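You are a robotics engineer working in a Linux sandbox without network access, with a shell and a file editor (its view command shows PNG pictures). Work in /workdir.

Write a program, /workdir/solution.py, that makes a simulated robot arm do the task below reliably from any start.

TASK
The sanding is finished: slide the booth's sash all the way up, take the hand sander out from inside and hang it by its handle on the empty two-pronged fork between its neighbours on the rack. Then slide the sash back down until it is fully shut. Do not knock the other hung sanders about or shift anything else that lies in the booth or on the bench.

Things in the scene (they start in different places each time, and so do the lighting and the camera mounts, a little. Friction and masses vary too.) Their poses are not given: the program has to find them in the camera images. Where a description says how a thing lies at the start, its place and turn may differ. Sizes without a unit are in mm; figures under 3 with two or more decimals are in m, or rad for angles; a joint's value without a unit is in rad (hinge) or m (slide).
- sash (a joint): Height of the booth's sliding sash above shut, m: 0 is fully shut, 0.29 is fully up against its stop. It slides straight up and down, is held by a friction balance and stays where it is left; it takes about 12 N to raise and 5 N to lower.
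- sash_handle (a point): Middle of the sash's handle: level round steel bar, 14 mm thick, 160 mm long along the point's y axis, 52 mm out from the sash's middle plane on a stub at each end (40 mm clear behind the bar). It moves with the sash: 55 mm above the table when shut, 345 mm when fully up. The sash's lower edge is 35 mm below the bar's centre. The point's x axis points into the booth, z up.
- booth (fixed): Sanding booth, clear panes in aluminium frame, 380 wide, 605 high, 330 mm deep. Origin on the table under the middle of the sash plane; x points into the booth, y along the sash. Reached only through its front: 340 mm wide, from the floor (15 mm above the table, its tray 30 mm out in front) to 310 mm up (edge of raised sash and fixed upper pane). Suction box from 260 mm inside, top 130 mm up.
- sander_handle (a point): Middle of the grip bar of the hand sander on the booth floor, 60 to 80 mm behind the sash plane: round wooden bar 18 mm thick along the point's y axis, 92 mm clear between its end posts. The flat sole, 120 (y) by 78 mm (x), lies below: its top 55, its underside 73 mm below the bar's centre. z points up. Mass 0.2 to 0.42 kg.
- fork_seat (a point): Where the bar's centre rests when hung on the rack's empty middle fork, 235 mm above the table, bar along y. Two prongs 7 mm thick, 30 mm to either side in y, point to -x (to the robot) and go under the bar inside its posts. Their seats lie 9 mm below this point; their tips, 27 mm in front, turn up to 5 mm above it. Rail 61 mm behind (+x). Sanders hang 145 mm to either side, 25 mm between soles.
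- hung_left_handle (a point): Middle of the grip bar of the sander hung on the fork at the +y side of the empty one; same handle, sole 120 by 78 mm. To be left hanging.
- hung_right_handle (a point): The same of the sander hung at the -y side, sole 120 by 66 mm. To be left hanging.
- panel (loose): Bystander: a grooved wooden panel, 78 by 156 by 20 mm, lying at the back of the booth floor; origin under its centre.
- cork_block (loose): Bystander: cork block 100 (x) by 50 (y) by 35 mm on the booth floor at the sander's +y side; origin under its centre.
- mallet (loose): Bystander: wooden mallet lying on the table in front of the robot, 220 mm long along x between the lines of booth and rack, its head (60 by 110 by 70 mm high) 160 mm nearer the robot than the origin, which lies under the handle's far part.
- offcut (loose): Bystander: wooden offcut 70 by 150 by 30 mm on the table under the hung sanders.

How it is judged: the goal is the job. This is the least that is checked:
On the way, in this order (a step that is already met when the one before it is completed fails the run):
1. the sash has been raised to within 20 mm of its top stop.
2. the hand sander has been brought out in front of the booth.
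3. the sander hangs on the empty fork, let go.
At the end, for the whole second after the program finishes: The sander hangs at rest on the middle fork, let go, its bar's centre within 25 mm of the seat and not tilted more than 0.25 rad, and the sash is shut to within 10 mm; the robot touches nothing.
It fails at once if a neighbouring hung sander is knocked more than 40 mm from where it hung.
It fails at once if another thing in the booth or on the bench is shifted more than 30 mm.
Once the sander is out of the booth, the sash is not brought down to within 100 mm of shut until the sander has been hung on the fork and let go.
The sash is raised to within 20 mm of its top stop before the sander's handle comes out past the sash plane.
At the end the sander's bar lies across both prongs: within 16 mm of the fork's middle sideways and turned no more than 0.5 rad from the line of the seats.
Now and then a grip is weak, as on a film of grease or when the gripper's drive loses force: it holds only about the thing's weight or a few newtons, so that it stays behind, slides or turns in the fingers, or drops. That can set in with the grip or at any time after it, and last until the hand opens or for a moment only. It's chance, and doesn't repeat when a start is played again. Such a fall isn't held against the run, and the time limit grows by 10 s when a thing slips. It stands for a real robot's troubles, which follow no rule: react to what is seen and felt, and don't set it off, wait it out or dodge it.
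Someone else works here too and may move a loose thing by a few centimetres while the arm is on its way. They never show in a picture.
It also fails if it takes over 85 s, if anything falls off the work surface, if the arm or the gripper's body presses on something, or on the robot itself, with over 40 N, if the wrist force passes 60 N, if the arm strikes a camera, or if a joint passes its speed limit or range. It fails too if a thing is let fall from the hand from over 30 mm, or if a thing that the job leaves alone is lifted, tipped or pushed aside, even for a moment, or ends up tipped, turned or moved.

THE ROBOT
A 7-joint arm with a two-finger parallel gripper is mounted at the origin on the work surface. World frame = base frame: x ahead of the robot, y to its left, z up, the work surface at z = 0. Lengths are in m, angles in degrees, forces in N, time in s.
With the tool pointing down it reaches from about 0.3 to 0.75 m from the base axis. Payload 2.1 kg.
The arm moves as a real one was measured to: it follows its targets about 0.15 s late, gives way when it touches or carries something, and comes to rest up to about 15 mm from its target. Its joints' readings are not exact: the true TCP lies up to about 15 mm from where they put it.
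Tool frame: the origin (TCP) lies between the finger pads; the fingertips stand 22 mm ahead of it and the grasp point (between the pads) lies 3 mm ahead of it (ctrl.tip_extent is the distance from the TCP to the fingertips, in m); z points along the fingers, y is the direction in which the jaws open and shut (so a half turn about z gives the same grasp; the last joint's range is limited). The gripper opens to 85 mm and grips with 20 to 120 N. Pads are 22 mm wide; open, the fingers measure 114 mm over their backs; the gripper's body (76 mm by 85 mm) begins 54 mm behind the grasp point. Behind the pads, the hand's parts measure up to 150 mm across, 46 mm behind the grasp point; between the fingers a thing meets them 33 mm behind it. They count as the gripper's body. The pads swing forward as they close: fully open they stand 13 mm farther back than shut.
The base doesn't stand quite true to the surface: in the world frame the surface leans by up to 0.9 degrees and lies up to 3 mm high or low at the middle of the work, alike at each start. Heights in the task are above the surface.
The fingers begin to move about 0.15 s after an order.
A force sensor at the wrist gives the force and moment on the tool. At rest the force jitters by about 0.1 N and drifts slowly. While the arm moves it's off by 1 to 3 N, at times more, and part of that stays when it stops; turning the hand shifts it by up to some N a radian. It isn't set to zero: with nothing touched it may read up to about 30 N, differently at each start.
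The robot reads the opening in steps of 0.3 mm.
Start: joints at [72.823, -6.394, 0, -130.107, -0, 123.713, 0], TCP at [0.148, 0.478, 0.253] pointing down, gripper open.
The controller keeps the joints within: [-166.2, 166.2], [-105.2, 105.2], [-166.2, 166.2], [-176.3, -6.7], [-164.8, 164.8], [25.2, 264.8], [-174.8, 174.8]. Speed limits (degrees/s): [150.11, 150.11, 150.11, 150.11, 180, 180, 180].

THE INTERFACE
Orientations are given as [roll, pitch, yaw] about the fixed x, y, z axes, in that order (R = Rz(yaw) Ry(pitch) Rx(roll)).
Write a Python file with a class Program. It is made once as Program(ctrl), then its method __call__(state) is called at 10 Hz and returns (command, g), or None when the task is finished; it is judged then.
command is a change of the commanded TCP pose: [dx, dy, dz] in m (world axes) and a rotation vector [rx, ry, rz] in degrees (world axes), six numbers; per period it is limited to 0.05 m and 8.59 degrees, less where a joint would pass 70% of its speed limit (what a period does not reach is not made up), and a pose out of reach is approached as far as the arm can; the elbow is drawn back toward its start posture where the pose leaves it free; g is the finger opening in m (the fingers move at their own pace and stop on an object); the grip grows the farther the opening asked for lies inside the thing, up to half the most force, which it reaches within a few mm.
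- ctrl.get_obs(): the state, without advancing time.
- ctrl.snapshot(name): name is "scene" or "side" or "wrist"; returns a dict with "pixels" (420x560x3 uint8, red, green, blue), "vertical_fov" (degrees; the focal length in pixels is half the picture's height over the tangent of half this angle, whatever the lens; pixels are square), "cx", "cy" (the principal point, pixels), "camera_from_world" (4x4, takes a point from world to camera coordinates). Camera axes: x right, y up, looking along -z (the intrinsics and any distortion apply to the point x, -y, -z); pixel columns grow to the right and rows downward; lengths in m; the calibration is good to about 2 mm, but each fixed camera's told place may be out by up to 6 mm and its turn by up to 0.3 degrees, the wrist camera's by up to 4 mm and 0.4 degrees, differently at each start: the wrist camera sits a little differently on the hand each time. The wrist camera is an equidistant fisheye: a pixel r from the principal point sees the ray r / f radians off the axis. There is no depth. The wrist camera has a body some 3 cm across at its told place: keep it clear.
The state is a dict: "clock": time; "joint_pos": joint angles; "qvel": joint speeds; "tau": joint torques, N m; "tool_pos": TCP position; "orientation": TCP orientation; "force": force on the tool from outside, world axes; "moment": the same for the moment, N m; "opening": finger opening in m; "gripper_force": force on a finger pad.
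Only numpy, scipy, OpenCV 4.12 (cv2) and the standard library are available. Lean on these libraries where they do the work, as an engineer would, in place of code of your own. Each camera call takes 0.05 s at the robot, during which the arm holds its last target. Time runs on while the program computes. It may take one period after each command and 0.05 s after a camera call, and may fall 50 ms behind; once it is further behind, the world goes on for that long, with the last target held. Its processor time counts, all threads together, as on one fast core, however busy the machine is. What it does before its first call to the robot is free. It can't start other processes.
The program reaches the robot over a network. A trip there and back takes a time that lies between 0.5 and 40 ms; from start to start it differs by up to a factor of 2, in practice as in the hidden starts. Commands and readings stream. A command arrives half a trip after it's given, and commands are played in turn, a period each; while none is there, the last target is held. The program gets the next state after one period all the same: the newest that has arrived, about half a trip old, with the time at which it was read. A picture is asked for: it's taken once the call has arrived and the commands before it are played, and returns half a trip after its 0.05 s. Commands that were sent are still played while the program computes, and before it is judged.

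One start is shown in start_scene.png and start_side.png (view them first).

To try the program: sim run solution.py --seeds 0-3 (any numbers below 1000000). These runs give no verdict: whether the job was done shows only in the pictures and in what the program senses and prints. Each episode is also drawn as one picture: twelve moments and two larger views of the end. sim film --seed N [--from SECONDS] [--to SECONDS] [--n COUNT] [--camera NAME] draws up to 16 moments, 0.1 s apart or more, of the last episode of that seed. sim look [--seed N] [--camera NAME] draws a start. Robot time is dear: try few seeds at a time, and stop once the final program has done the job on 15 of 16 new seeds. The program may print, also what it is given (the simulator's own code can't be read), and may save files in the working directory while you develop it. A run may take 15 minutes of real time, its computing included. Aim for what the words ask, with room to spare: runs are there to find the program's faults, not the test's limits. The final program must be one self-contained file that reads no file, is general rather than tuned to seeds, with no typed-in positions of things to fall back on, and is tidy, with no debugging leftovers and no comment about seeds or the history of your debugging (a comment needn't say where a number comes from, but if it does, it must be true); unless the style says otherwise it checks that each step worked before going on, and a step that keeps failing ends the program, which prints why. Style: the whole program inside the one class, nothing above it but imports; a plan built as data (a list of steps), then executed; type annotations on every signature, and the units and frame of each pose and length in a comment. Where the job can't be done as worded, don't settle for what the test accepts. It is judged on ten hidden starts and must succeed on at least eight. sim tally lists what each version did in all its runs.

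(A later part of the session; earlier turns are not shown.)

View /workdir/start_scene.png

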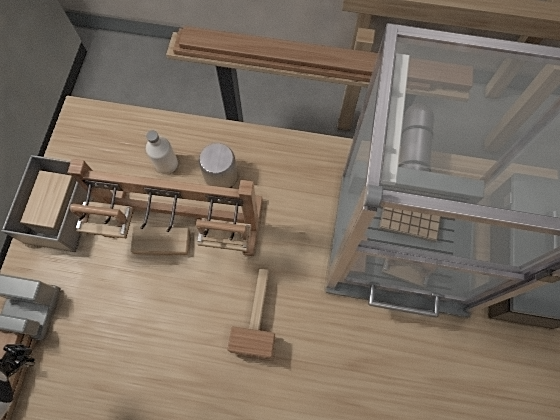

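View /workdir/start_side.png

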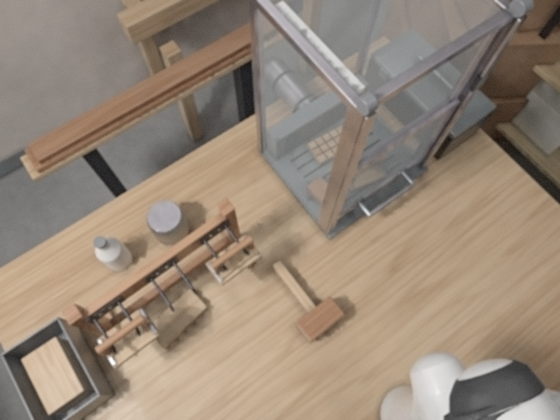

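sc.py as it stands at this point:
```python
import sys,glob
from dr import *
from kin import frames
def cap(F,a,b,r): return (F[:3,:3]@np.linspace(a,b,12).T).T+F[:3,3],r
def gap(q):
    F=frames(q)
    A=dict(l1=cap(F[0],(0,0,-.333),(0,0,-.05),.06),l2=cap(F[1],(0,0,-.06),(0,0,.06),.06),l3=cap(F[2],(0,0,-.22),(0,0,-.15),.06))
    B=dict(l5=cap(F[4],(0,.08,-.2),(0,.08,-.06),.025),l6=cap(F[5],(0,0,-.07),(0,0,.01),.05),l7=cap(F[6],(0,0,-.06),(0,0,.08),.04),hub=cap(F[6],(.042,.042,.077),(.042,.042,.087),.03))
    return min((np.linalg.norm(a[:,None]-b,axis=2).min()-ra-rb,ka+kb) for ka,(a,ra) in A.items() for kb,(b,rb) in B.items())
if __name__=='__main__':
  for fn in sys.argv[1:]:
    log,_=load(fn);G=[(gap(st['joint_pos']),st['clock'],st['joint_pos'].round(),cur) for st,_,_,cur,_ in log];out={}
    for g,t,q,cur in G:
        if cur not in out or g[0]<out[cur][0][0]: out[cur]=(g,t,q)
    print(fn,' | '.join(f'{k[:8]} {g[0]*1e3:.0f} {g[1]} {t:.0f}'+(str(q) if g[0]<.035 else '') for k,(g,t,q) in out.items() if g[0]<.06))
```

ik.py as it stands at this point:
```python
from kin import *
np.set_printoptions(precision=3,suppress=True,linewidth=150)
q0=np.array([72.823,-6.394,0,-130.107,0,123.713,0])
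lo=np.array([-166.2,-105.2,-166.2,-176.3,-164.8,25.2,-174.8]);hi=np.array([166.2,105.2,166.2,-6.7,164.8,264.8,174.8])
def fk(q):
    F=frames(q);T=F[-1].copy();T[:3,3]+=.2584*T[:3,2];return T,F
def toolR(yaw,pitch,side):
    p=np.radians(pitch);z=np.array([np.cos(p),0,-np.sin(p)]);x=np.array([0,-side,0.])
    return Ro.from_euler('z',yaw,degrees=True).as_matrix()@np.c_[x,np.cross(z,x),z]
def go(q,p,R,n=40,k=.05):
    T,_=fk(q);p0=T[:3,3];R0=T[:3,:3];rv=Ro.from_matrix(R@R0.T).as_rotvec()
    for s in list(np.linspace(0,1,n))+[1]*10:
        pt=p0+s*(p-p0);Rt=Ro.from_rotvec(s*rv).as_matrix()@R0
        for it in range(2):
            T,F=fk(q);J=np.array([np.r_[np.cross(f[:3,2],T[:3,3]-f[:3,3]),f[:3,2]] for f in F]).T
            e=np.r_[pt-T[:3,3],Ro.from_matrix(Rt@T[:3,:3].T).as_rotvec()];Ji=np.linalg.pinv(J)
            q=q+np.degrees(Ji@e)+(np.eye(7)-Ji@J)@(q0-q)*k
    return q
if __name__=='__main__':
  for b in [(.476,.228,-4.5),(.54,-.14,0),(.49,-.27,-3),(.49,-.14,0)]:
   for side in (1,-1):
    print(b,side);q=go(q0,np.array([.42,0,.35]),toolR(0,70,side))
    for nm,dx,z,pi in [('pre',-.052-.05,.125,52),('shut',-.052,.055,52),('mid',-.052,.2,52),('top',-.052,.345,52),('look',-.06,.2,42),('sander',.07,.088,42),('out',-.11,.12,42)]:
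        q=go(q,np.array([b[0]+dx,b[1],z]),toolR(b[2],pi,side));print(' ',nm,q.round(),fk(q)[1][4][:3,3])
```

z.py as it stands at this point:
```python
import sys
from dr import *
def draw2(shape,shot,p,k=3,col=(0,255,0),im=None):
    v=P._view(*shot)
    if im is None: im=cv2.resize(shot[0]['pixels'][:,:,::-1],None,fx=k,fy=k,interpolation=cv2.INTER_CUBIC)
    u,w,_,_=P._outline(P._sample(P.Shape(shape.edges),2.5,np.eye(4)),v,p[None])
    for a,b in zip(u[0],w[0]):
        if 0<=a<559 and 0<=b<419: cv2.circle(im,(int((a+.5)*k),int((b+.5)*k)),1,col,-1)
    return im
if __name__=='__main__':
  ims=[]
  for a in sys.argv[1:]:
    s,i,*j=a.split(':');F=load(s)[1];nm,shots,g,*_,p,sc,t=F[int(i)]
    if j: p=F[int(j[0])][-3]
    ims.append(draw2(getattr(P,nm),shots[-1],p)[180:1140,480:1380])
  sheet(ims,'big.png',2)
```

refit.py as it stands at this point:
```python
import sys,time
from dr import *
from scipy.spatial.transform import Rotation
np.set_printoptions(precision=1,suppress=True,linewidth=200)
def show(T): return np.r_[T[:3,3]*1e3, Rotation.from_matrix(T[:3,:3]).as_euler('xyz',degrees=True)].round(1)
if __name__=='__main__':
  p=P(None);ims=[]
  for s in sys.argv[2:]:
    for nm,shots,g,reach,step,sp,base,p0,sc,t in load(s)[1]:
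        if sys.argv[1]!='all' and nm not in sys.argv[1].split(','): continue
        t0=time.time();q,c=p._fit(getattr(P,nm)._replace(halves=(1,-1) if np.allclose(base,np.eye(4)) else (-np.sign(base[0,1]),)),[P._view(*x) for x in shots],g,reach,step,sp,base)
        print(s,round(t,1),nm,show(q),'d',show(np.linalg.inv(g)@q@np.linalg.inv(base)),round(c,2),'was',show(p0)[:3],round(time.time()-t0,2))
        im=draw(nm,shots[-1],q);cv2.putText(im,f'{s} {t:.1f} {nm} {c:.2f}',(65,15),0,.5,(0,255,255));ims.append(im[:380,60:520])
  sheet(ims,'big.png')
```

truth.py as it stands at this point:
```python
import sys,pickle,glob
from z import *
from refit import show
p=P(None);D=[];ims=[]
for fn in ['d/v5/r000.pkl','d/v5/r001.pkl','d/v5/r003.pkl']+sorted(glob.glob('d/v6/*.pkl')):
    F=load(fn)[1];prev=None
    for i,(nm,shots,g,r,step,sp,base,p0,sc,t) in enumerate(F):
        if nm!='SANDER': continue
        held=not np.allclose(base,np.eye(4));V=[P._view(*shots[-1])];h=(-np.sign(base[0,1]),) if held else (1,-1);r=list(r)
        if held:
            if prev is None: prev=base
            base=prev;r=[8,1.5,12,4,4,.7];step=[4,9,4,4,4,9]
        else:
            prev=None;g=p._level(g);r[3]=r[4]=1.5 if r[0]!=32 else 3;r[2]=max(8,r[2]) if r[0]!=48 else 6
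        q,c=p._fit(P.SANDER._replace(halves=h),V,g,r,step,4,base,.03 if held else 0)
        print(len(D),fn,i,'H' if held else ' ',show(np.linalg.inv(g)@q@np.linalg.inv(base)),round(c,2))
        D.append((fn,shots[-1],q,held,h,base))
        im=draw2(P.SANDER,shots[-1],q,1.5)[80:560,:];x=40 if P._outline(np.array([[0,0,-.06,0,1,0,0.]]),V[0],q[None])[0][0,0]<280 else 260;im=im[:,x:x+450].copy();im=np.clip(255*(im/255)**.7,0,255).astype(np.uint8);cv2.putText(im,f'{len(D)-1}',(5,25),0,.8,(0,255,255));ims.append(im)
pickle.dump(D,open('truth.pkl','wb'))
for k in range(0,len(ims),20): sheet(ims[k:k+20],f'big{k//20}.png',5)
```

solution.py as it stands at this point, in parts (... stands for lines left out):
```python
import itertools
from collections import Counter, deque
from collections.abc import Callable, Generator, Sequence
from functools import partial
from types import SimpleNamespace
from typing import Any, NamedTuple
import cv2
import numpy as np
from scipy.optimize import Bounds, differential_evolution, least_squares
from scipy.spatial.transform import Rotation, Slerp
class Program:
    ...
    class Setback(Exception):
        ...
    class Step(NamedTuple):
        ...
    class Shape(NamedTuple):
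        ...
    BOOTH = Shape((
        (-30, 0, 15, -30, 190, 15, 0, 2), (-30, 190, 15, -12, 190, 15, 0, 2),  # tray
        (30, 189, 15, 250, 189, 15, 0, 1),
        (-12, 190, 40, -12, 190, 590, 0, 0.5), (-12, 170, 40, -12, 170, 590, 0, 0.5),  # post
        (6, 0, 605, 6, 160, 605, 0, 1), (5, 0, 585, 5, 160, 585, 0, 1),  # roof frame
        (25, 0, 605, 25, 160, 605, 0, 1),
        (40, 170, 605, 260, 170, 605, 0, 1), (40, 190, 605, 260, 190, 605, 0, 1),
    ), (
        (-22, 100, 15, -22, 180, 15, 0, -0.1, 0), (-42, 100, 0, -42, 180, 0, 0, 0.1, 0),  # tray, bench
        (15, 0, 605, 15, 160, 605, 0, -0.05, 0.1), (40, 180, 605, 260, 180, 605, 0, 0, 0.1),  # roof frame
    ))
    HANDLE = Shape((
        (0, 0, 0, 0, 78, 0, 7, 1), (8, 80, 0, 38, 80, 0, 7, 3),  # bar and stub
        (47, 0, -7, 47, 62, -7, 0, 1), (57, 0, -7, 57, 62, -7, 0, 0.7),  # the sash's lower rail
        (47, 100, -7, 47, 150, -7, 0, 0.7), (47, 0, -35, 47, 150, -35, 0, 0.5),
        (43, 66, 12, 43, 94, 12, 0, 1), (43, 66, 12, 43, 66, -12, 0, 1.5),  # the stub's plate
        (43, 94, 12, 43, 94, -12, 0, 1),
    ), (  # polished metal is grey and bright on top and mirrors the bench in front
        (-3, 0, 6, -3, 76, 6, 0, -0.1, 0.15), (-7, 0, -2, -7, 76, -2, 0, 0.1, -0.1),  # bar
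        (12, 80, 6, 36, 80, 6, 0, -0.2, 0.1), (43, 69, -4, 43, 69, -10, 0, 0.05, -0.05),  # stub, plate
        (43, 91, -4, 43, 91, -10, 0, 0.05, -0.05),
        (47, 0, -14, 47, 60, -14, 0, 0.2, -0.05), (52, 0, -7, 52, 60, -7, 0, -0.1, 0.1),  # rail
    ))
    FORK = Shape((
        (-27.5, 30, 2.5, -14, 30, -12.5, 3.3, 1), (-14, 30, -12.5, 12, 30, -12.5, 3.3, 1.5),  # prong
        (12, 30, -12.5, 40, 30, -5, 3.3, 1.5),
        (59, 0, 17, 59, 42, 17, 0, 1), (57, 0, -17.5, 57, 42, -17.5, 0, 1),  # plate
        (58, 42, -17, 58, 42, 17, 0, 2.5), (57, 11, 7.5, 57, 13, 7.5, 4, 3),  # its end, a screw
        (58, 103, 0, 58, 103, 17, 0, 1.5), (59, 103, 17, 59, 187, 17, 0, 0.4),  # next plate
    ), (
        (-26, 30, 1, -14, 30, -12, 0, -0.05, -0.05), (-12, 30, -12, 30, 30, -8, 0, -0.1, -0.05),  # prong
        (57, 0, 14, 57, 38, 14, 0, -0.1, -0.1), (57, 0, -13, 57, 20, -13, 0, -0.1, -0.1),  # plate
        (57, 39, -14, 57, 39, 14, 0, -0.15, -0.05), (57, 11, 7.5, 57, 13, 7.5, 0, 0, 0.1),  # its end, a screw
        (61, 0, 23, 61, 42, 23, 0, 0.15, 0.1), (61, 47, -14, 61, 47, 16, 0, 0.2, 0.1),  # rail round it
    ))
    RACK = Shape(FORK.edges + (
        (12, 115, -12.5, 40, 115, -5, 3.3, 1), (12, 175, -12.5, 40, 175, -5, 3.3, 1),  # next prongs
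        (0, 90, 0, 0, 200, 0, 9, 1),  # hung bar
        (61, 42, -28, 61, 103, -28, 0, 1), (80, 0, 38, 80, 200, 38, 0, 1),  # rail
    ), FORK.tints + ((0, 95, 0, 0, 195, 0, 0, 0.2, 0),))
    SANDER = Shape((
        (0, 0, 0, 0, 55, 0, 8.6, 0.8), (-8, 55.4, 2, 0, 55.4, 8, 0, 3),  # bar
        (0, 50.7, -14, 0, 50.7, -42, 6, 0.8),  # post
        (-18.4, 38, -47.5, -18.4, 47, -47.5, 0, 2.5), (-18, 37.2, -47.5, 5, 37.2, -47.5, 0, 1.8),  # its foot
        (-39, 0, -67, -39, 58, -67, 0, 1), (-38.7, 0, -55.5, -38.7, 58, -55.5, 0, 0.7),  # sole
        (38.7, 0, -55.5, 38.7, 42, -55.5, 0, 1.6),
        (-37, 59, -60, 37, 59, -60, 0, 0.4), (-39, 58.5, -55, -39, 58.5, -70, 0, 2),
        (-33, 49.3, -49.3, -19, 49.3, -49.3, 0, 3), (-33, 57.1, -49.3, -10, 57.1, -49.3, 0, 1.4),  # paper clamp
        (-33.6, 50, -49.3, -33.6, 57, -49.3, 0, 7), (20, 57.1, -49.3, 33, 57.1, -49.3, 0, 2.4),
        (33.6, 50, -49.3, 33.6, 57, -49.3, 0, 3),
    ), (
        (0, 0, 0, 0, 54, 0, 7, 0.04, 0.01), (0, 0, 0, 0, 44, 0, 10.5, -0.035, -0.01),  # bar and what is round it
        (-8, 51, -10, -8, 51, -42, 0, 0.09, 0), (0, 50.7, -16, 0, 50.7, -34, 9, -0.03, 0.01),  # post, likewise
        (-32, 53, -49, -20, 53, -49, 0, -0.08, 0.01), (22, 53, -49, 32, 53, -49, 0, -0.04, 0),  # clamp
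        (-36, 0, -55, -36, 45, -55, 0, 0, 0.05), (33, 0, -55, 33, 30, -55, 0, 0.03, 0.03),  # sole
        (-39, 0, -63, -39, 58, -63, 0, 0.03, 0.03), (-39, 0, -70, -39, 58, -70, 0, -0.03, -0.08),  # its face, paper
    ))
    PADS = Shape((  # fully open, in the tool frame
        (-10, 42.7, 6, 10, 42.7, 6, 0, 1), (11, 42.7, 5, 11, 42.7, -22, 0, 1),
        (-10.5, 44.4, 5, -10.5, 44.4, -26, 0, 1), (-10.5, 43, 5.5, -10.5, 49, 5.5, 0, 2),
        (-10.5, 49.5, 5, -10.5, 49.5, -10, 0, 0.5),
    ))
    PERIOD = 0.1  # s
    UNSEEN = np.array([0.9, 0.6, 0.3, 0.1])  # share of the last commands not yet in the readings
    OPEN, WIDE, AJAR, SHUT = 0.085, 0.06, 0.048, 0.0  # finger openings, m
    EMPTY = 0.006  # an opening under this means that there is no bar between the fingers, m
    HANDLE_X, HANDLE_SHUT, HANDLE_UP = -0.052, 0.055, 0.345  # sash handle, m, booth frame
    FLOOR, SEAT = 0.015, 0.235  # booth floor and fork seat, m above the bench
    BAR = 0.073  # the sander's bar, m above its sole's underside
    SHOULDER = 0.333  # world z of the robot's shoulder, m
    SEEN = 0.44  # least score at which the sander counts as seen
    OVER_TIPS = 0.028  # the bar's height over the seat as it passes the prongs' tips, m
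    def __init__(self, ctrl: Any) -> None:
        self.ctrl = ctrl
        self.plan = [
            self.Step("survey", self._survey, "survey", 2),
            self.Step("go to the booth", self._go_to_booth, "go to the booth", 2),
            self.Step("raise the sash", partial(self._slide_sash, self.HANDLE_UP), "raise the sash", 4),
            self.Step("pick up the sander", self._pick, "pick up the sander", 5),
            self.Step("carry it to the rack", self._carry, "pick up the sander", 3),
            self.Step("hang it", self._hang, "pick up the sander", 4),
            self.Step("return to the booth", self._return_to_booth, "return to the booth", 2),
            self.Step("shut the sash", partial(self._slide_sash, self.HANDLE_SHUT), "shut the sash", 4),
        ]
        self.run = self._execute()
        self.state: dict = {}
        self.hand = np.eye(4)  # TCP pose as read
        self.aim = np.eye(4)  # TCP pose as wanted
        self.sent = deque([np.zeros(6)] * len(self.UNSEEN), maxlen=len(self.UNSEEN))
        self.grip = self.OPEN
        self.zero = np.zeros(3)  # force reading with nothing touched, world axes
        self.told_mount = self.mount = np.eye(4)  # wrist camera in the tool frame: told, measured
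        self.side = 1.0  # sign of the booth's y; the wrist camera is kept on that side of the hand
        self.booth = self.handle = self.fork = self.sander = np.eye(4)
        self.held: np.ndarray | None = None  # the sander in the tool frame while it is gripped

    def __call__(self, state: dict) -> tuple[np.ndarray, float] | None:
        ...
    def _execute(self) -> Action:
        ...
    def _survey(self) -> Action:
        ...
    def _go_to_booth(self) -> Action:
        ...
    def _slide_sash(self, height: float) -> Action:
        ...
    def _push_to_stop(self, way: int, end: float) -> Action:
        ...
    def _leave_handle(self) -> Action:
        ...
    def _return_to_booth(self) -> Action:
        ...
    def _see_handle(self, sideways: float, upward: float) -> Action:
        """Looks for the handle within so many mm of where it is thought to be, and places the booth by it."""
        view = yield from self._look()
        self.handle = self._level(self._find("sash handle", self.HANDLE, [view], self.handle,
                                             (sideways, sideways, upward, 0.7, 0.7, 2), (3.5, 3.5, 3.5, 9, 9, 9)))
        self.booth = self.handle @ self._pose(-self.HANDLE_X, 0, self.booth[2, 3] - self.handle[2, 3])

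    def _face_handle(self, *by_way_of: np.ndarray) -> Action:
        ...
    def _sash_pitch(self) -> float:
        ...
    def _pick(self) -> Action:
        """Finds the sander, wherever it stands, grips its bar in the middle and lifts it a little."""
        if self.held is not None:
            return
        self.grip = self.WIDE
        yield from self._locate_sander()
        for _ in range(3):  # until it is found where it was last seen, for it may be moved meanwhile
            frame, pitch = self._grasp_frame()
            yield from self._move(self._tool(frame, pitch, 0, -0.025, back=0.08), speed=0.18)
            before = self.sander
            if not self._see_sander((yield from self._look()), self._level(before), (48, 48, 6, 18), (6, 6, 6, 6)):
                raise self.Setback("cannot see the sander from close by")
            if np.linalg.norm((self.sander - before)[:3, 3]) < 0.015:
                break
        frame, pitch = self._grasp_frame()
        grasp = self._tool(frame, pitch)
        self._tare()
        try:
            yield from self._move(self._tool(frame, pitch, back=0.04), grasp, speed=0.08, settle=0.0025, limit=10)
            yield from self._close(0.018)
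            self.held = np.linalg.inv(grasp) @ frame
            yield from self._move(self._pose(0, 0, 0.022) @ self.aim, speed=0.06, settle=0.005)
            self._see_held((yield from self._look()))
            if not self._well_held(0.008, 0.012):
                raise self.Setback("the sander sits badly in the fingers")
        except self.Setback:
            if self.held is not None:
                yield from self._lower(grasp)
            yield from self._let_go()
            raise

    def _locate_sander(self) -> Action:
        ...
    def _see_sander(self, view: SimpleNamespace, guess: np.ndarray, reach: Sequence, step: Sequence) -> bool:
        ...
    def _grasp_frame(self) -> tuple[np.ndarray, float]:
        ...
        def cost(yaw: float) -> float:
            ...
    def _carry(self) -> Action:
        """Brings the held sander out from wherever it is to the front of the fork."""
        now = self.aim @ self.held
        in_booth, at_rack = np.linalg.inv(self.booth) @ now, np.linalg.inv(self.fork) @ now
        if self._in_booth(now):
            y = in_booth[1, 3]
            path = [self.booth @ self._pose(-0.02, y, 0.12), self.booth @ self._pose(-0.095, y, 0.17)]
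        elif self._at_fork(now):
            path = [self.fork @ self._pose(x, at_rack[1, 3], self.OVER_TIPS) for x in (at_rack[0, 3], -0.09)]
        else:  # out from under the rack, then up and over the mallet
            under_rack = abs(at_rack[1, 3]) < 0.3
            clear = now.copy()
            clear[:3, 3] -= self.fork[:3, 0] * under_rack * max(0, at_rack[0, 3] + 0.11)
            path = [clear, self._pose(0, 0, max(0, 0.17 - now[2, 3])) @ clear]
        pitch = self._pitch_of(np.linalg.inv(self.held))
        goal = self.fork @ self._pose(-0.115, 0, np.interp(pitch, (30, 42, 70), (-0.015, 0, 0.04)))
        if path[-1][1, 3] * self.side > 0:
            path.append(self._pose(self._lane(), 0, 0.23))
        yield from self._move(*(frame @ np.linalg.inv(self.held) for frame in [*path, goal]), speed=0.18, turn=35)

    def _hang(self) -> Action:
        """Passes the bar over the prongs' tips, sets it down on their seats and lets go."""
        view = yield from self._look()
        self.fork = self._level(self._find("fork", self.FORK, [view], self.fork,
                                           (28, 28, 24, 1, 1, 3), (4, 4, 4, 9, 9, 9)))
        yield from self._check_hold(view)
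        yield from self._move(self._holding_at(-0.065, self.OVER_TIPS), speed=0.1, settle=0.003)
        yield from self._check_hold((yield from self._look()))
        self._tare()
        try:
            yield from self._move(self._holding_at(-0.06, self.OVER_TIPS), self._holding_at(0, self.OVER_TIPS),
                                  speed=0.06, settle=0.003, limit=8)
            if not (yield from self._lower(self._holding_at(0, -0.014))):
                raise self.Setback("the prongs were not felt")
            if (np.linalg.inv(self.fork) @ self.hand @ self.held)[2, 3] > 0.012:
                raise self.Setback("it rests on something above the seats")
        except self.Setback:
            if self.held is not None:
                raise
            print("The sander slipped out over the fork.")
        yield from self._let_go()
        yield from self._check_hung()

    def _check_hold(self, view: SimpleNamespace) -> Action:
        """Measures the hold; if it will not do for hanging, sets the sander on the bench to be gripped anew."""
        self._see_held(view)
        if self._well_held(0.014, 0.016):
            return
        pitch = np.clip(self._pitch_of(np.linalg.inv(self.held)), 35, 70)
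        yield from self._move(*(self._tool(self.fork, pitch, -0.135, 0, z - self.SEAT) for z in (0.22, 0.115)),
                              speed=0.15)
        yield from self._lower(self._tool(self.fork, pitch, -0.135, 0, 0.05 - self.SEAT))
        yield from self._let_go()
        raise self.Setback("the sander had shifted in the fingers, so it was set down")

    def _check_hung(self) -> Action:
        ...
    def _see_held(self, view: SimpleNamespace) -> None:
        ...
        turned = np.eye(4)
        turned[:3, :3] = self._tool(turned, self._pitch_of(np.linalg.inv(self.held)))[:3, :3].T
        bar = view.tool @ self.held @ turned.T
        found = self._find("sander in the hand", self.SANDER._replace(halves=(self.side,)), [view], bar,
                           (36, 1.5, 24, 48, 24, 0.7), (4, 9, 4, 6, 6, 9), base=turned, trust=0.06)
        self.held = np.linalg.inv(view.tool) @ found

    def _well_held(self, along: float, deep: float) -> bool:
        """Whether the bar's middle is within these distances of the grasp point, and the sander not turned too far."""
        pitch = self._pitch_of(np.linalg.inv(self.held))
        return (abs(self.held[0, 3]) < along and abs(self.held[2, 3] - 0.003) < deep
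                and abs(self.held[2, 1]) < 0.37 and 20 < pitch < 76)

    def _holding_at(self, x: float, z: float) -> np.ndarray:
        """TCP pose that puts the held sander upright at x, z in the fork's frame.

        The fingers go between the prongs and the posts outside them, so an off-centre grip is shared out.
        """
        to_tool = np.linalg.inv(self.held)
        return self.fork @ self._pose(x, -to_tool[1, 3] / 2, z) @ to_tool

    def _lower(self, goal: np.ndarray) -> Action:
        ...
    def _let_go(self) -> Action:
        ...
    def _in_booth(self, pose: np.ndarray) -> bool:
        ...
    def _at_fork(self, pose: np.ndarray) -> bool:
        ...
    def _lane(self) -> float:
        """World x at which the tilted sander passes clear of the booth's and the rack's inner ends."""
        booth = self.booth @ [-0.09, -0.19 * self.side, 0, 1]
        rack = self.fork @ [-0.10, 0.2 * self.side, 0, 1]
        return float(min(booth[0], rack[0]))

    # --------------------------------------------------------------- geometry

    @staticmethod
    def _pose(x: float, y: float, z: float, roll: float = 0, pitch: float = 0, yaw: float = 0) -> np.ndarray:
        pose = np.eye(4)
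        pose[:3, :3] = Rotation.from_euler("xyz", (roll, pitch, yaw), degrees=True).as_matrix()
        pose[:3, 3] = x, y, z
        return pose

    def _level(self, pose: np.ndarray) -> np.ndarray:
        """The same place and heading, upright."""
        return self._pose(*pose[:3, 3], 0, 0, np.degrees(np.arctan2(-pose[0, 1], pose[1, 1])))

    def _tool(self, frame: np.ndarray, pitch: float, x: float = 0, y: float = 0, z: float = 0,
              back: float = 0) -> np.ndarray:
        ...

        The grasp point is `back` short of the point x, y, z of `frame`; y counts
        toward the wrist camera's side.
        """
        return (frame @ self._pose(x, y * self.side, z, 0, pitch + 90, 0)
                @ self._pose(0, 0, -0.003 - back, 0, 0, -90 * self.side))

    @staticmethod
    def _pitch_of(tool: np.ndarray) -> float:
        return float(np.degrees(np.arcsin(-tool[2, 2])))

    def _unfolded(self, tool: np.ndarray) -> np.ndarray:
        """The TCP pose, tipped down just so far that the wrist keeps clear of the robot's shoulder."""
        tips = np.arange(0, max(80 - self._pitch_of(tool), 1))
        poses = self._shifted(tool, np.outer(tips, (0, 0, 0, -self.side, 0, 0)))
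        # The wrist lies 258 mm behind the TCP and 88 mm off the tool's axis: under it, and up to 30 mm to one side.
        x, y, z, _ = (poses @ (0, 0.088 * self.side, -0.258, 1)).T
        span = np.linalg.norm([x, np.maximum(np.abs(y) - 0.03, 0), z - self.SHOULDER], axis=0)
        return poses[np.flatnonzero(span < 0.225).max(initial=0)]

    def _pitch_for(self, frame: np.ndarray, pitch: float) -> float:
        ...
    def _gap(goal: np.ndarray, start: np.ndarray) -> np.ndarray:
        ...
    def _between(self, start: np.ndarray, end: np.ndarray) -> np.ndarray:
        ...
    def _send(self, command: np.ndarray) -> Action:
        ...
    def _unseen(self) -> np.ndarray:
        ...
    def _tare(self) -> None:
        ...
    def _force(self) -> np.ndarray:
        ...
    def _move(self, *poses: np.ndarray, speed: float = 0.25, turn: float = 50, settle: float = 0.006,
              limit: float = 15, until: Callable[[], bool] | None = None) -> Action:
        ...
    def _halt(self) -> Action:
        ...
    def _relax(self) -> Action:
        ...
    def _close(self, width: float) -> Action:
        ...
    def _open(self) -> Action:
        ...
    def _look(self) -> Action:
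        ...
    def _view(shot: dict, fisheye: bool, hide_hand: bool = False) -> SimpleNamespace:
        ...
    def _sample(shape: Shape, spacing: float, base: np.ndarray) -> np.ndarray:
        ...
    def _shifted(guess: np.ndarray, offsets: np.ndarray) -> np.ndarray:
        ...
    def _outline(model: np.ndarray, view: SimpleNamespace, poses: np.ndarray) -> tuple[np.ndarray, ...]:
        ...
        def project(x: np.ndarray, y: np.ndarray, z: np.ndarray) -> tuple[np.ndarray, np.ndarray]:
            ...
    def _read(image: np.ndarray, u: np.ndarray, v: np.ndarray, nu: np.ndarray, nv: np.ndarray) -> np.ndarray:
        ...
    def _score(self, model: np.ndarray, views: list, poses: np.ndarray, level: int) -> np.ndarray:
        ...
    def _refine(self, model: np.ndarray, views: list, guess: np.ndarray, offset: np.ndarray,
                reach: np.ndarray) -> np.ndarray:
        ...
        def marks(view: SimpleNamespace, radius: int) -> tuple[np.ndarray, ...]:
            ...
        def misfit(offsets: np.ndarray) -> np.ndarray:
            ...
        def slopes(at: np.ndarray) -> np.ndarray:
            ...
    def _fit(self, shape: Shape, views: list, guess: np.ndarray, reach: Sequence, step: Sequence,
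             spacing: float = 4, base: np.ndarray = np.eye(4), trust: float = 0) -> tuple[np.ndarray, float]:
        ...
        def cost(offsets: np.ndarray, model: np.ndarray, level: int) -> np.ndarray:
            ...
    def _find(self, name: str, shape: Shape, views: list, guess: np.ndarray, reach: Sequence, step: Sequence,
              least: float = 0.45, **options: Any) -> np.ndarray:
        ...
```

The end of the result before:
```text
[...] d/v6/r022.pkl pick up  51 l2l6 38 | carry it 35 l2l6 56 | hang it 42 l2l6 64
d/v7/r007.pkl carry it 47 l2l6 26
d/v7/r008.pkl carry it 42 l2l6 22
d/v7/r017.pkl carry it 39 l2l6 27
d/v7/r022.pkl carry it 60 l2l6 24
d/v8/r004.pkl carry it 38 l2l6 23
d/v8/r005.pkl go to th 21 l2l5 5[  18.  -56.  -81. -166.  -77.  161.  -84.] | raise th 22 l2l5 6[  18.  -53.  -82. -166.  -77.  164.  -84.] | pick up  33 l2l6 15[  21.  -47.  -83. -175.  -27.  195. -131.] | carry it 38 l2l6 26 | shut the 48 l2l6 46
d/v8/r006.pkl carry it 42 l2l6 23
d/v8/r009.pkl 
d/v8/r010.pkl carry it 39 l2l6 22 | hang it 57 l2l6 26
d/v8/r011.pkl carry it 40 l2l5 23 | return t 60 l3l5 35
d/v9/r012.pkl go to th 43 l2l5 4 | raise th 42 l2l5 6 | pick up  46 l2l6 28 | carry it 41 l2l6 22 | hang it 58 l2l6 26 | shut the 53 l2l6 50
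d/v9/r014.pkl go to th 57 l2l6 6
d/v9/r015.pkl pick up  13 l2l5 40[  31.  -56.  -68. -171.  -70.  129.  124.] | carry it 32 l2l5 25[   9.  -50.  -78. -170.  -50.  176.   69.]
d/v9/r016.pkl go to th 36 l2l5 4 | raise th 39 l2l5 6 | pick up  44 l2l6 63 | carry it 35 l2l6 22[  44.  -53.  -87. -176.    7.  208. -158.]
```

```bash
cd /workdir && export OMP_NUM_THREADS=1; cat > sc2.py <<'E'
from sc import *
from ik import fk,Ro,q0,lo,hi
def go(q,T1,n=8):
    for it in range(n):
        T,F=fk(q);J=np.array([np.r_[np.cross(f[:3,2],T[:3,3]-f[:3,3]),f[:3,2]] for f in F]).T
        e=np.r_[T1[:3,3]-T[:3,3],Ro.from_matrix(T1[:3,:3]@T[:3,:3].T).as_rotvec()]/(n-it)
        q=q+np.degrees(np.linalg.pinv(J)@e)
    return q
def simple(q):
    T,F=fk(q);c,s=np.cos(np.radians(q[6])),np.sin(np.radians(q[6]));a=np.radians(q[0])
    W=np.array([(T@[-.088*c+k*s,.088*s+k*c,-.2584,1])[:3] for k in (0,.08)])
    S=np.array([[-k*np.sin(a),k*np.cos(a),.333] for k in (-.06,.06)])
    return np.linalg.norm(W[:,None]-S,axis=2).min()
if __name__=='__main__':
  for fn,ts,side in [('d/v8/r005.pkl',[4,4.3,4.6,5,5.5,6,6.5,7,8,15],-1),('d/v9/r015.pkl',[24.7,40,40.4,41.8],1),('d/v5/r002.pkl',[5.8,14.6],1),('d/v9/r016.pkl',[4,22],-1),('d/v5/r000.pkl',[22],1)]:
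    log,_=load(fn)
    for t in ts:
        st=min(log,key=lambda l:abs(l[0]['clock']-t))[0];q=st['joint_pos'];T=fk(q)[0]
        print(fn,t,q.round(),'pitch',round(P._pitch_of(T)),[f'{gap(x)[0]*1e3:.0f}/{simple(x)*1e3:.0f}' for x in (go(q,T@P._pose(0,0,0,-side*d)) for d in (0,5,10,20))])
  X=np.array([(gap(l[0]['joint_pos'])[0],simple(l[0]['joint_pos'])) for fn in glob.glob('d/v[5-9]/*.pkl') for l in load(fn)[0][::2]])*1e3
  for a in range(120,240,10):
    m=(X[:,1]>a)&(X[:,1]<=a+10)
    if m.any(): print(a,m.sum(),X[m,0].min().round(),X[m,0].max().round())
E
python3 sc2.py
```

```text
d/v8/r005.pkl 4 [  16.  -63.  -69. -168.  -67.  146.  -83.] pitch 56 ['30/195', '49/210', '69/227', '97/263']
d/v8/r005.pkl 4.3 [  15.  -60.  -76. -167.  -73.  154.  -84.] pitch 52 ['22/195', '39/207', '56/221', '90/254']
d/v8/r005.pkl 4.6 [  16.  -60.  -75. -167.  -73.  154.  -84.] pitch 52 ['24/197', '40/208', '58/222', '90/255']
d/v8/r005.pkl 5 [  16.  -59.  -75. -166.  -73.  154.  -84.] pitch 52 ['27/200', '42/211', '60/225', '91/257']
d/v8/r005.pkl 5.5 [  18.  -53.  -82. -166.  -77.  163.  -84.] pitch 50 ['22/200', '34/207', '49/218', '85/247']
d/v8/r005.pkl 6 [  20.  -49.  -85. -165.  -80.  170.  -81.] pitch 48 ['24/205', '33/209', '47/218', '81/245']
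d/v8/r005.pkl 6.5 [  38.  -47. -102. -153. -111.  176.  -55.] pitch 46 ['92/274', '77/265', '65/248', '85/260']
d/v8/r005.pkl 7 [  44.  -69. -108. -149. -121.  165.  -55.] pitch 41 ['110/298', '102/295', '96/292', '95/293']
d/v8/r005.pkl 8 [  42.  -72. -108. -149. -121.  162.  -59.] pitch 41 ['109/296', '101/293', '96/291', '95/295']
d/v8/r005.pkl 15 [  21.  -47.  -83. -175.  -27.  195. -131.] pitch 32 ['33/152', '44/160', '57/172', '89/202']
d/v9/r015.pkl 24.7 [   9.  -50.  -78. -170.  -50.  176.   69.] pitch 41 ['32/177', '45/187', '60/200', '92/230']
d/v9/r015.pkl 40 [  28.  -58.  -64. -169.  -65.  124.  119.] pitch 81 ['31/191', '53/210', '74/230', '106/269']
d/v9/r015.pkl 40.4 [  31.  -56.  -68. -171.  -70.  129.  124.] pitch 80 ['13/178', '35/197', '57/216', '98/255']
d/v9/r015.pkl 41.8 [  45.  -42.  -84. -166.  -82.  141.  134.] pitch 79 ['17/197', '34/211', '54/228', '96/265']
d/v5/r002.pkl 5.8 [ -13.  -40.   55. -176.  -26.  183.  164.] pitch 46 ['21/158', '35/175', '54/195', '103/237']
d/v5/r002.pkl 14.6 [   6.  -49.   31. -176.  -46.  172.  172.] pitch 39 ['15/181', '36/199', '59/217', '97/256']
d/v9/r016.pkl 4 [  17.  -38.  -65. -167.  -62.  173.  -81.] pitch 53 ['41/199', '57/211', '75/225', '102/260']
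d/v9/r016.pkl 22 [  44.  -53.  -87. -176.    7.  208. -158.] pitch 32 ['35/146', '40/152', '50/155', '82/174']
d/v5/r000.pkl 22 [ -68.  -23.   48. -168.  -52.  214.  135.] pitch 42 ['38/207', '63/250', '98/317', '159/379']
120 62 44.0 79.0
130 70 46.0 87.0
140 93 35.0 96.0
150 85 17.0 109.0
160 134 32.0 118.0
170 95 14.0 128.0
180 165 15.0 141.0
190 174 17.0 149.0
200 230 22.0 158.0
210 220 32.0 156.0
220 264 47.0 175.0
230 254 57.0 183.0
```

```bash
cd /workdir && export OMP_NUM_THREADS=1; cat > sc3.py <<'E'
from sc2 import *
def spheres(q):
    T,F=fk(q);w=F[4][:3,3];z=T[:3,2];R5=F[4][:3,:3];R7=F[6][:3,:3]
    return [(T[:3,3]-z*a,.046) for a in (.1,.125,.15,.175,.2,.25,.3)]+[(w+R5@[0,.08,0],.05),(w+R5@[0,-.01,0],.05),(w+R5@[0,.08,-.08],.04),(w+R5@[0,.06,-.16],.045),(F[6][:3,3]+R7@[.042,.042,.082],.03)]
def clear(q,H):
    m=9
    for c,r in spheres(q):
        l=(np.linalg.inv(H)@[*c,1])[:3];m=min(m,np.hypot(np.hypot(l[0],l[2]),max(abs(l[1])-.08,0))-.007-r,np.hypot(max(.04-l[0],0),max(-.035-l[2],0))-r)
    return m
def unf(tool,side,th):
    tips=np.arange(0,max(90-P._pitch_of(tool),1));poses=P._shifted(tool,np.outer(tips,(0,0,0,-side,0,0)));x,y,z,_=(poses@(0,.088*side,-.258,1)).T
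    return poses[np.flatnonzero(np.linalg.norm([x,np.maximum(abs(y)-.03,0),z-.333],axis=0)<th).max(initial=0)]
for fn in ['d/v6/r003.pkl']+sorted(glob.glob('d/v[789]/*.pkl')):
    log,F=load(fn);side=np.sign(F[1][-3][1,3]);H=F[5][-3];out=[]
    for th in (0,.24,.25):
        R=[]
        for st,_,_,cur,_ in log[::2]:
            q=st['joint_pos'];T=fk(q)[0];U=unf(T,side,th) if th else T
            if not np.allclose(U,T): q=go(q,U,4)
            R.append((gap(q)[0],clear(q,H) if cur[:4] in('pick','carr') and T[2,3]<.3 else 1,P._pitch_of(U)-P._pitch_of(T) if cur[:4]=='hang' and st['tool_pos'][2]>.25 else 0))
        R=np.array(R);out.append(f'self {R[:,0].min()*1e3:3.0f} handle {R[:,1].min()*1e3:3.0f} tip {R[:,2].max():2.0f}')
    print(fn,int(side),show if 0 else (F[1][-3][:2,3]*1e3).round(),' | '.join(out))
E
python3 sc3.py
```

```text
d/v6/r003.pkl -1 [ 535. -153.] self  43 handle  45 tip  0 | self -66 handle  45 tip  0 | self  56 handle  45 tip  0
d/v7/r007.pkl -1 [ 541. -314.] self  49 handle  33 tip  0 | self  62 handle  33 tip  0 | self  62 handle  33 tip  0
d/v7/r008.pkl 1 [491. 321.] self  43 handle  59 tip  0 | self  53 handle  59 tip  0 | self  60 handle  59 tip  0
d/v7/r017.pkl 1 [581. 323.] self  39 handle  55 tip  0 | self  56 handle  55 tip  0 | self  57 handle  55 tip  0
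d/v7/r022.pkl -1 [ 579. -148.] self  60 handle  39 tip  0 | self  68 handle  39 tip  4 | self  68 handle  39 tip  9
d/v8/r004.pkl 1 [511. 268.] self  38 handle  61 tip  0 | self  56 handle  61 tip  0 | self  56 handle  61 tip  0
d/v8/r005.pkl -1 [ 472. -245.] self  21 handle  59 tip  0 | self  38 handle  55 tip  0 | self  46 handle  52 tip  0
d/v8/r006.pkl 1 [561. 212.] self  42 handle  52 tip  0 | self  54 handle  52 tip  0 | self  61 handle  52 tip  0
d/v8/r009.pkl -1 [ 573. -252.] self  75 handle  33 tip  0 | self  79 handle  33 tip  0 | self  91 handle  33 tip  0
d/v8/r010.pkl 1 [482. 284.] self  39 handle  60 tip  0 | self  55 handle  60 tip  0 | self  55 handle  59 tip  0
d/v8/r011.pkl 1 [574. 207.] self  40 handle  55 tip  0 | self  55 handle  55 tip  0 | self   6 handle  55 tip  0
d/v9/r012.pkl -1 [ 514. -204.] self  41 handle  43 tip  0 | self  48 handle  43 tip  0 | self  58 handle  43 tip  0
d/v9/r014.pkl -1 [ 545. -186.] self  57 handle  36 tip  0 | self  57 handle  36 tip  0 | self  57 handle  36 tip  0
d/v9/r015.pkl 1 [589. 191.] self  14 handle  56 tip  0 | self  33 handle  56 tip  0 | self  54 handle  56 tip  0
d/v9/r016.pkl -1 [ 511. -201.] self  35 handle  50 tip  0 | self  44 handle  50 tip  0 | self  57 handle  50 tip  0
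```

```bash
cd /workdir && export OMP_NUM_THREADS=1; python3 - <<'E'
s=open('solution.py').read()
def rep(a,b,n=1):
    global s
    assert s.count(a)==n,(a,s.count(a))
    s=s.replace(a,b)
def cut(a,b,new):
    global s
    i=s.index(a);j=s.index(b,i);s=s[:i]+new+s[j:]
rep("max(80 - self._pitch_of(tool), 1)","max(92 - self._pitch_of(tool), 1)")
rep("span < 0.225","span < 0.245")
cut("    @staticmethod\n    def _pitch_of","    def _unfolded",'''    def _pitch_of(self, tool: np.ndarray) -> float:
        return float(np.degrees(np.arctan2(-tool[2, 2], -self.side * tool[2, 1])))

    def _held_pitch(self) -> float:
        """The hand's pitch when the held sander is upright."""
        return self._pitch_of(np.linalg.inv(self.held))

''')
s=s.replace("self._pitch_of(np.linalg.inv(self.held))","self._held_pitch()").replace('''upright."""
        return self._held_pitch()''','''upright."""
        return self._pitch_of(np.linalg.inv(self.held))''')
rep("self._well_held(0.008, 0.012)","self._well_held(0.01)")
cut("    def _well_held","    def _holding_at",'''    def _well_held(self, within: float) -> bool:
        """Whether the bar's middle is so near the grasp point, and the bar lies roughly across the fingers."""
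        along, _, deep = self.held[:3, 3] - (0, 0, 0.003)
        return max(abs(along), abs(deep)) < within and abs(self.held[2, 1]) < 0.37

''')
rep("self._well_held(0.01)","self._well_held(0.012)")
cut("        if self._well_held(0.014, 0.016):","        yield from self._move(*(self._tool(self.fork",'''        if self._well_held(0.015) and 20 < self._held_pitch() < 74:
            return
        pitch = np.clip(self._held_pitch(), 35, 90)
''')
rep("the sander had shifted in the fingers, so it was set down","the hold would not do, so the sander was set down")
rep('''        view = yield from self._look()
        self.fork = self._level(self._find("fork", self.FORK, [view], self.fork,
                                           (28, 28, 24, 1, 1, 3), (4, 4, 4, 9, 9, 9)))
        yield from self._check_hold(view)
''','''        view = yield from self._look()
        yield from self._check_hold(view)
        self.fork = self._level(self._find("fork", self.FORK, [view], self.fork,
                                           (28, 28, 24, 1, 1, 3), (4, 4, 4, 9, 9, 9)))
''')
rep('''self.Step("pick up the sander", self._pick, "pick up the sander", 5)''','''self.Step("pick up the sander", self._pick, "pick up the sander", 4)''')
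open('solution.py','w').write(s)
E
cat > fk_all.py <<'E'
import glob,pickle
from z import *
from refit import show
p=P(None);ims=[];D=[]
for fn in sorted(glob.glob('d/v[5-9]/*.pkl')):
    for i,(nm,shots,g,r,step,sp,base,p0,sc,t) in enumerate(load(fn)[1]):
        if nm!='FORK': continue
        V=[P._view(*shots[-1])];q,c=p._fit(P.FORK,V,g,(28,28,24,1,1,3),step);q2,c2=p._fit(P.FORK._replace(tints=tuple((*t[:7],t[7]*.35,t[8]*.35) for t in P.FORK.tints)),V,g,(28,28,24,1,1,3),step)
        print(len(D),fn,i,show(np.linalg.inv(g)@q),round(c,2),show(np.linalg.inv(q)@q2),round(c2,2));D.append((fn,shots[-1],q,False,(1,-1),np.eye(4)))
        u,v,_,_=P._outline(np.array([[.02,0,0,0,1,0,0.]]),V[0],q[None]);x=max(0,int(u[0,0]*2.5)-140);y=max(0,int(v[0,0]*2.5)-230)
        im=draw2(P.FORK,shots[-1],q2,2.5)[y:y+440,x:x+280];im=np.clip(255*(im/255)**.6,0,255).astype(np.uint8);cv2.putText(im,f'{len(D)-1}',(5,25),0,.8,(0,255,255));ims.append(im)
pickle.dump(D,open('truthF.pkl','wb'));sheet(ims,'big.png',7)
E
python3 fk_all.py
```

View /workdir/big.png

```text
0 d/v5/r000.pkl 9 [-2.4  4.6 -1.  -0.5  0.2  0.9] 0.98 [ 1.6 -0.3 -0.4 -0.  -0.   0.1] 0.57
1 d/v5/r001.pkl 9 [ 1.9  6.2  3.2 -0.4 -0.1  0.4] 1.27 [ 0.3  0.2 -0.4 -0.1  0.1 -0.1] 0.73
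2 d/v5/r003.pkl 21 [-11.2  -4.1   7.4  -0.1   0.2  -1.4] 0.87 [-1.3 -0.2  0.2 -0.5 -0.1  0. ] 0.51
3 d/v6/r002.pkl 17 [-0.7  1.4  7.8 -0.2 -0.1 -0.7] 1.08 [-0.1  0.  -0.  -0.   0.  -0.1] 0.69
4 d/v6/r003.pkl 9 [-11.5   0.6   7.7  -0.1   0.4   1. ] 0.82 [ 2.8  1.  -0.6  0.5 -0.2 -0.5] 0.48
5 d/v6/r003.pkl 15 [ 8.   0.  -0.6 -0.3 -0.2 -0.7] 1.08 [ 0.3  0.  -0.1 -0.  -0.   0.1] 0.68
6 d/v6/r022.pkl 9 [-8.   4.3  3.7 -0.3  0.2  0.4] 0.92 [ 3.8  0.7 -0.2 -0.1  0.  -0.1] 0.53
7 d/v6/r022.pkl 15 [ 2.8 -3.7  3.1 -0.8  0.1  0.2] 0.96 [-0.6 -0.1  0.2  0.   0.   0.1] 0.58
8 d/v6/r022.pkl 18 [-0.6  1.8 -2.1 -0.6  0.1  0.2] 0.92 [ 1.3  0.2 -0.2 -0.   0.  -0. ] 0.54
9 d/v6/r022.pkl 21 [-1.  -0.  -0.  -0.5  0.1 -0.1] 0.91 [ 1.8  0.3 -0.3 -0.   0.1 -0.1] 0.53
10 d/v7/r007.pkl 9 [-10.1   3.7   4.   -0.4   0.2   0.8] 0.87 [-0.6  0.1 -0.  -0.  -0.1 -0.2] 0.5
11 d/v7/r008.pkl 9 [-5.5  3.1  1.  -0.7 -0.2  2.1] 1.21 [-0.2  0.   0.2 -0.   0.  -0. ] 0.7
12 d/v7/r017.pkl 9 [-8.2 -3.   1.2 -0.2 -0.   0.2] 0.89 [ 8.6 -2.4 -4.  -0.1 -0.   1.1] 0.54
13 d/v7/r022.pkl 9 [-1.8  2.3  5.6 -0.2  0.2  0.7] 0.92 [-0.3 -0.1  0.  -0.3 -0.1  0. ] 0.55
14 d/v8/r004.pkl 9 [-0.2 -3.7  0.  -0.6  0.2  1.7] 1.34 [ 0. -0.  0.  0. -0.  0.] 0.85
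15 d/v8/r005.pkl 9 [ 0.   3.4  4.3 -0.2  0.3  0. ] 1.06 [-0.3  0.5 -0.4 -0.1 -0.2 -0.5] 0.62
16 d/v8/r006.pkl 9 [-6.4 -3.7 -0.5 -0.4  0.1  0.5] 0.95 [ 0.  -0.1 -0.1  0.  -0.1 -0. ] 0.58
17 d/v8/r009.pkl 9 [ 3.7  1.2  6.8  0.1  0.1 -0.1] 0.97 [-0.1 -0.1  0.  -0.   0.   0.1] 0.61
18 d/v8/r010.pkl 9 [ 1.4 -4.3  0.  -0.6 -0.2  1.5] 0.97 [-0.4  0.2  0.2  0.1  0.  -0.1] 0.58
19 d/v8/r011.pkl 9 [-10.    1.5  -2.1  -0.3  -0.1   1.6] 1.17 [-0.1  0.1  0.   0.   0.   0. ] 0.71
20 d/v9/r012.pkl 9 [ 2.3  5.8  2.4 -0.9  0.1 -0.6] 0.86 [-2.1 -0.5  0.5  0.1 -0.   0.1] 0.51
21 d/v9/r012.pkl 14 [-4.9 -2.9  3.7 -0.6 -0.2  0.5] 1.2 [ 0.2  0.  -0.   0.   0.  -0. ] 0.72
22 d/v9/r014.pkl 10 [ 7.6  2.8  1.9 -0.6  0.4 -3.1] 0.56 [-7.6 -1.8  0.8  0.   0.2  0.3] 0.34
23 d/v9/r014.pkl 16 [-11.7  -1.9   5.    0.3  -0.5  -2.4] 1.04 [-3.3 -1.2  1.2 -0.5 -0.  -0.3] 0.64
```

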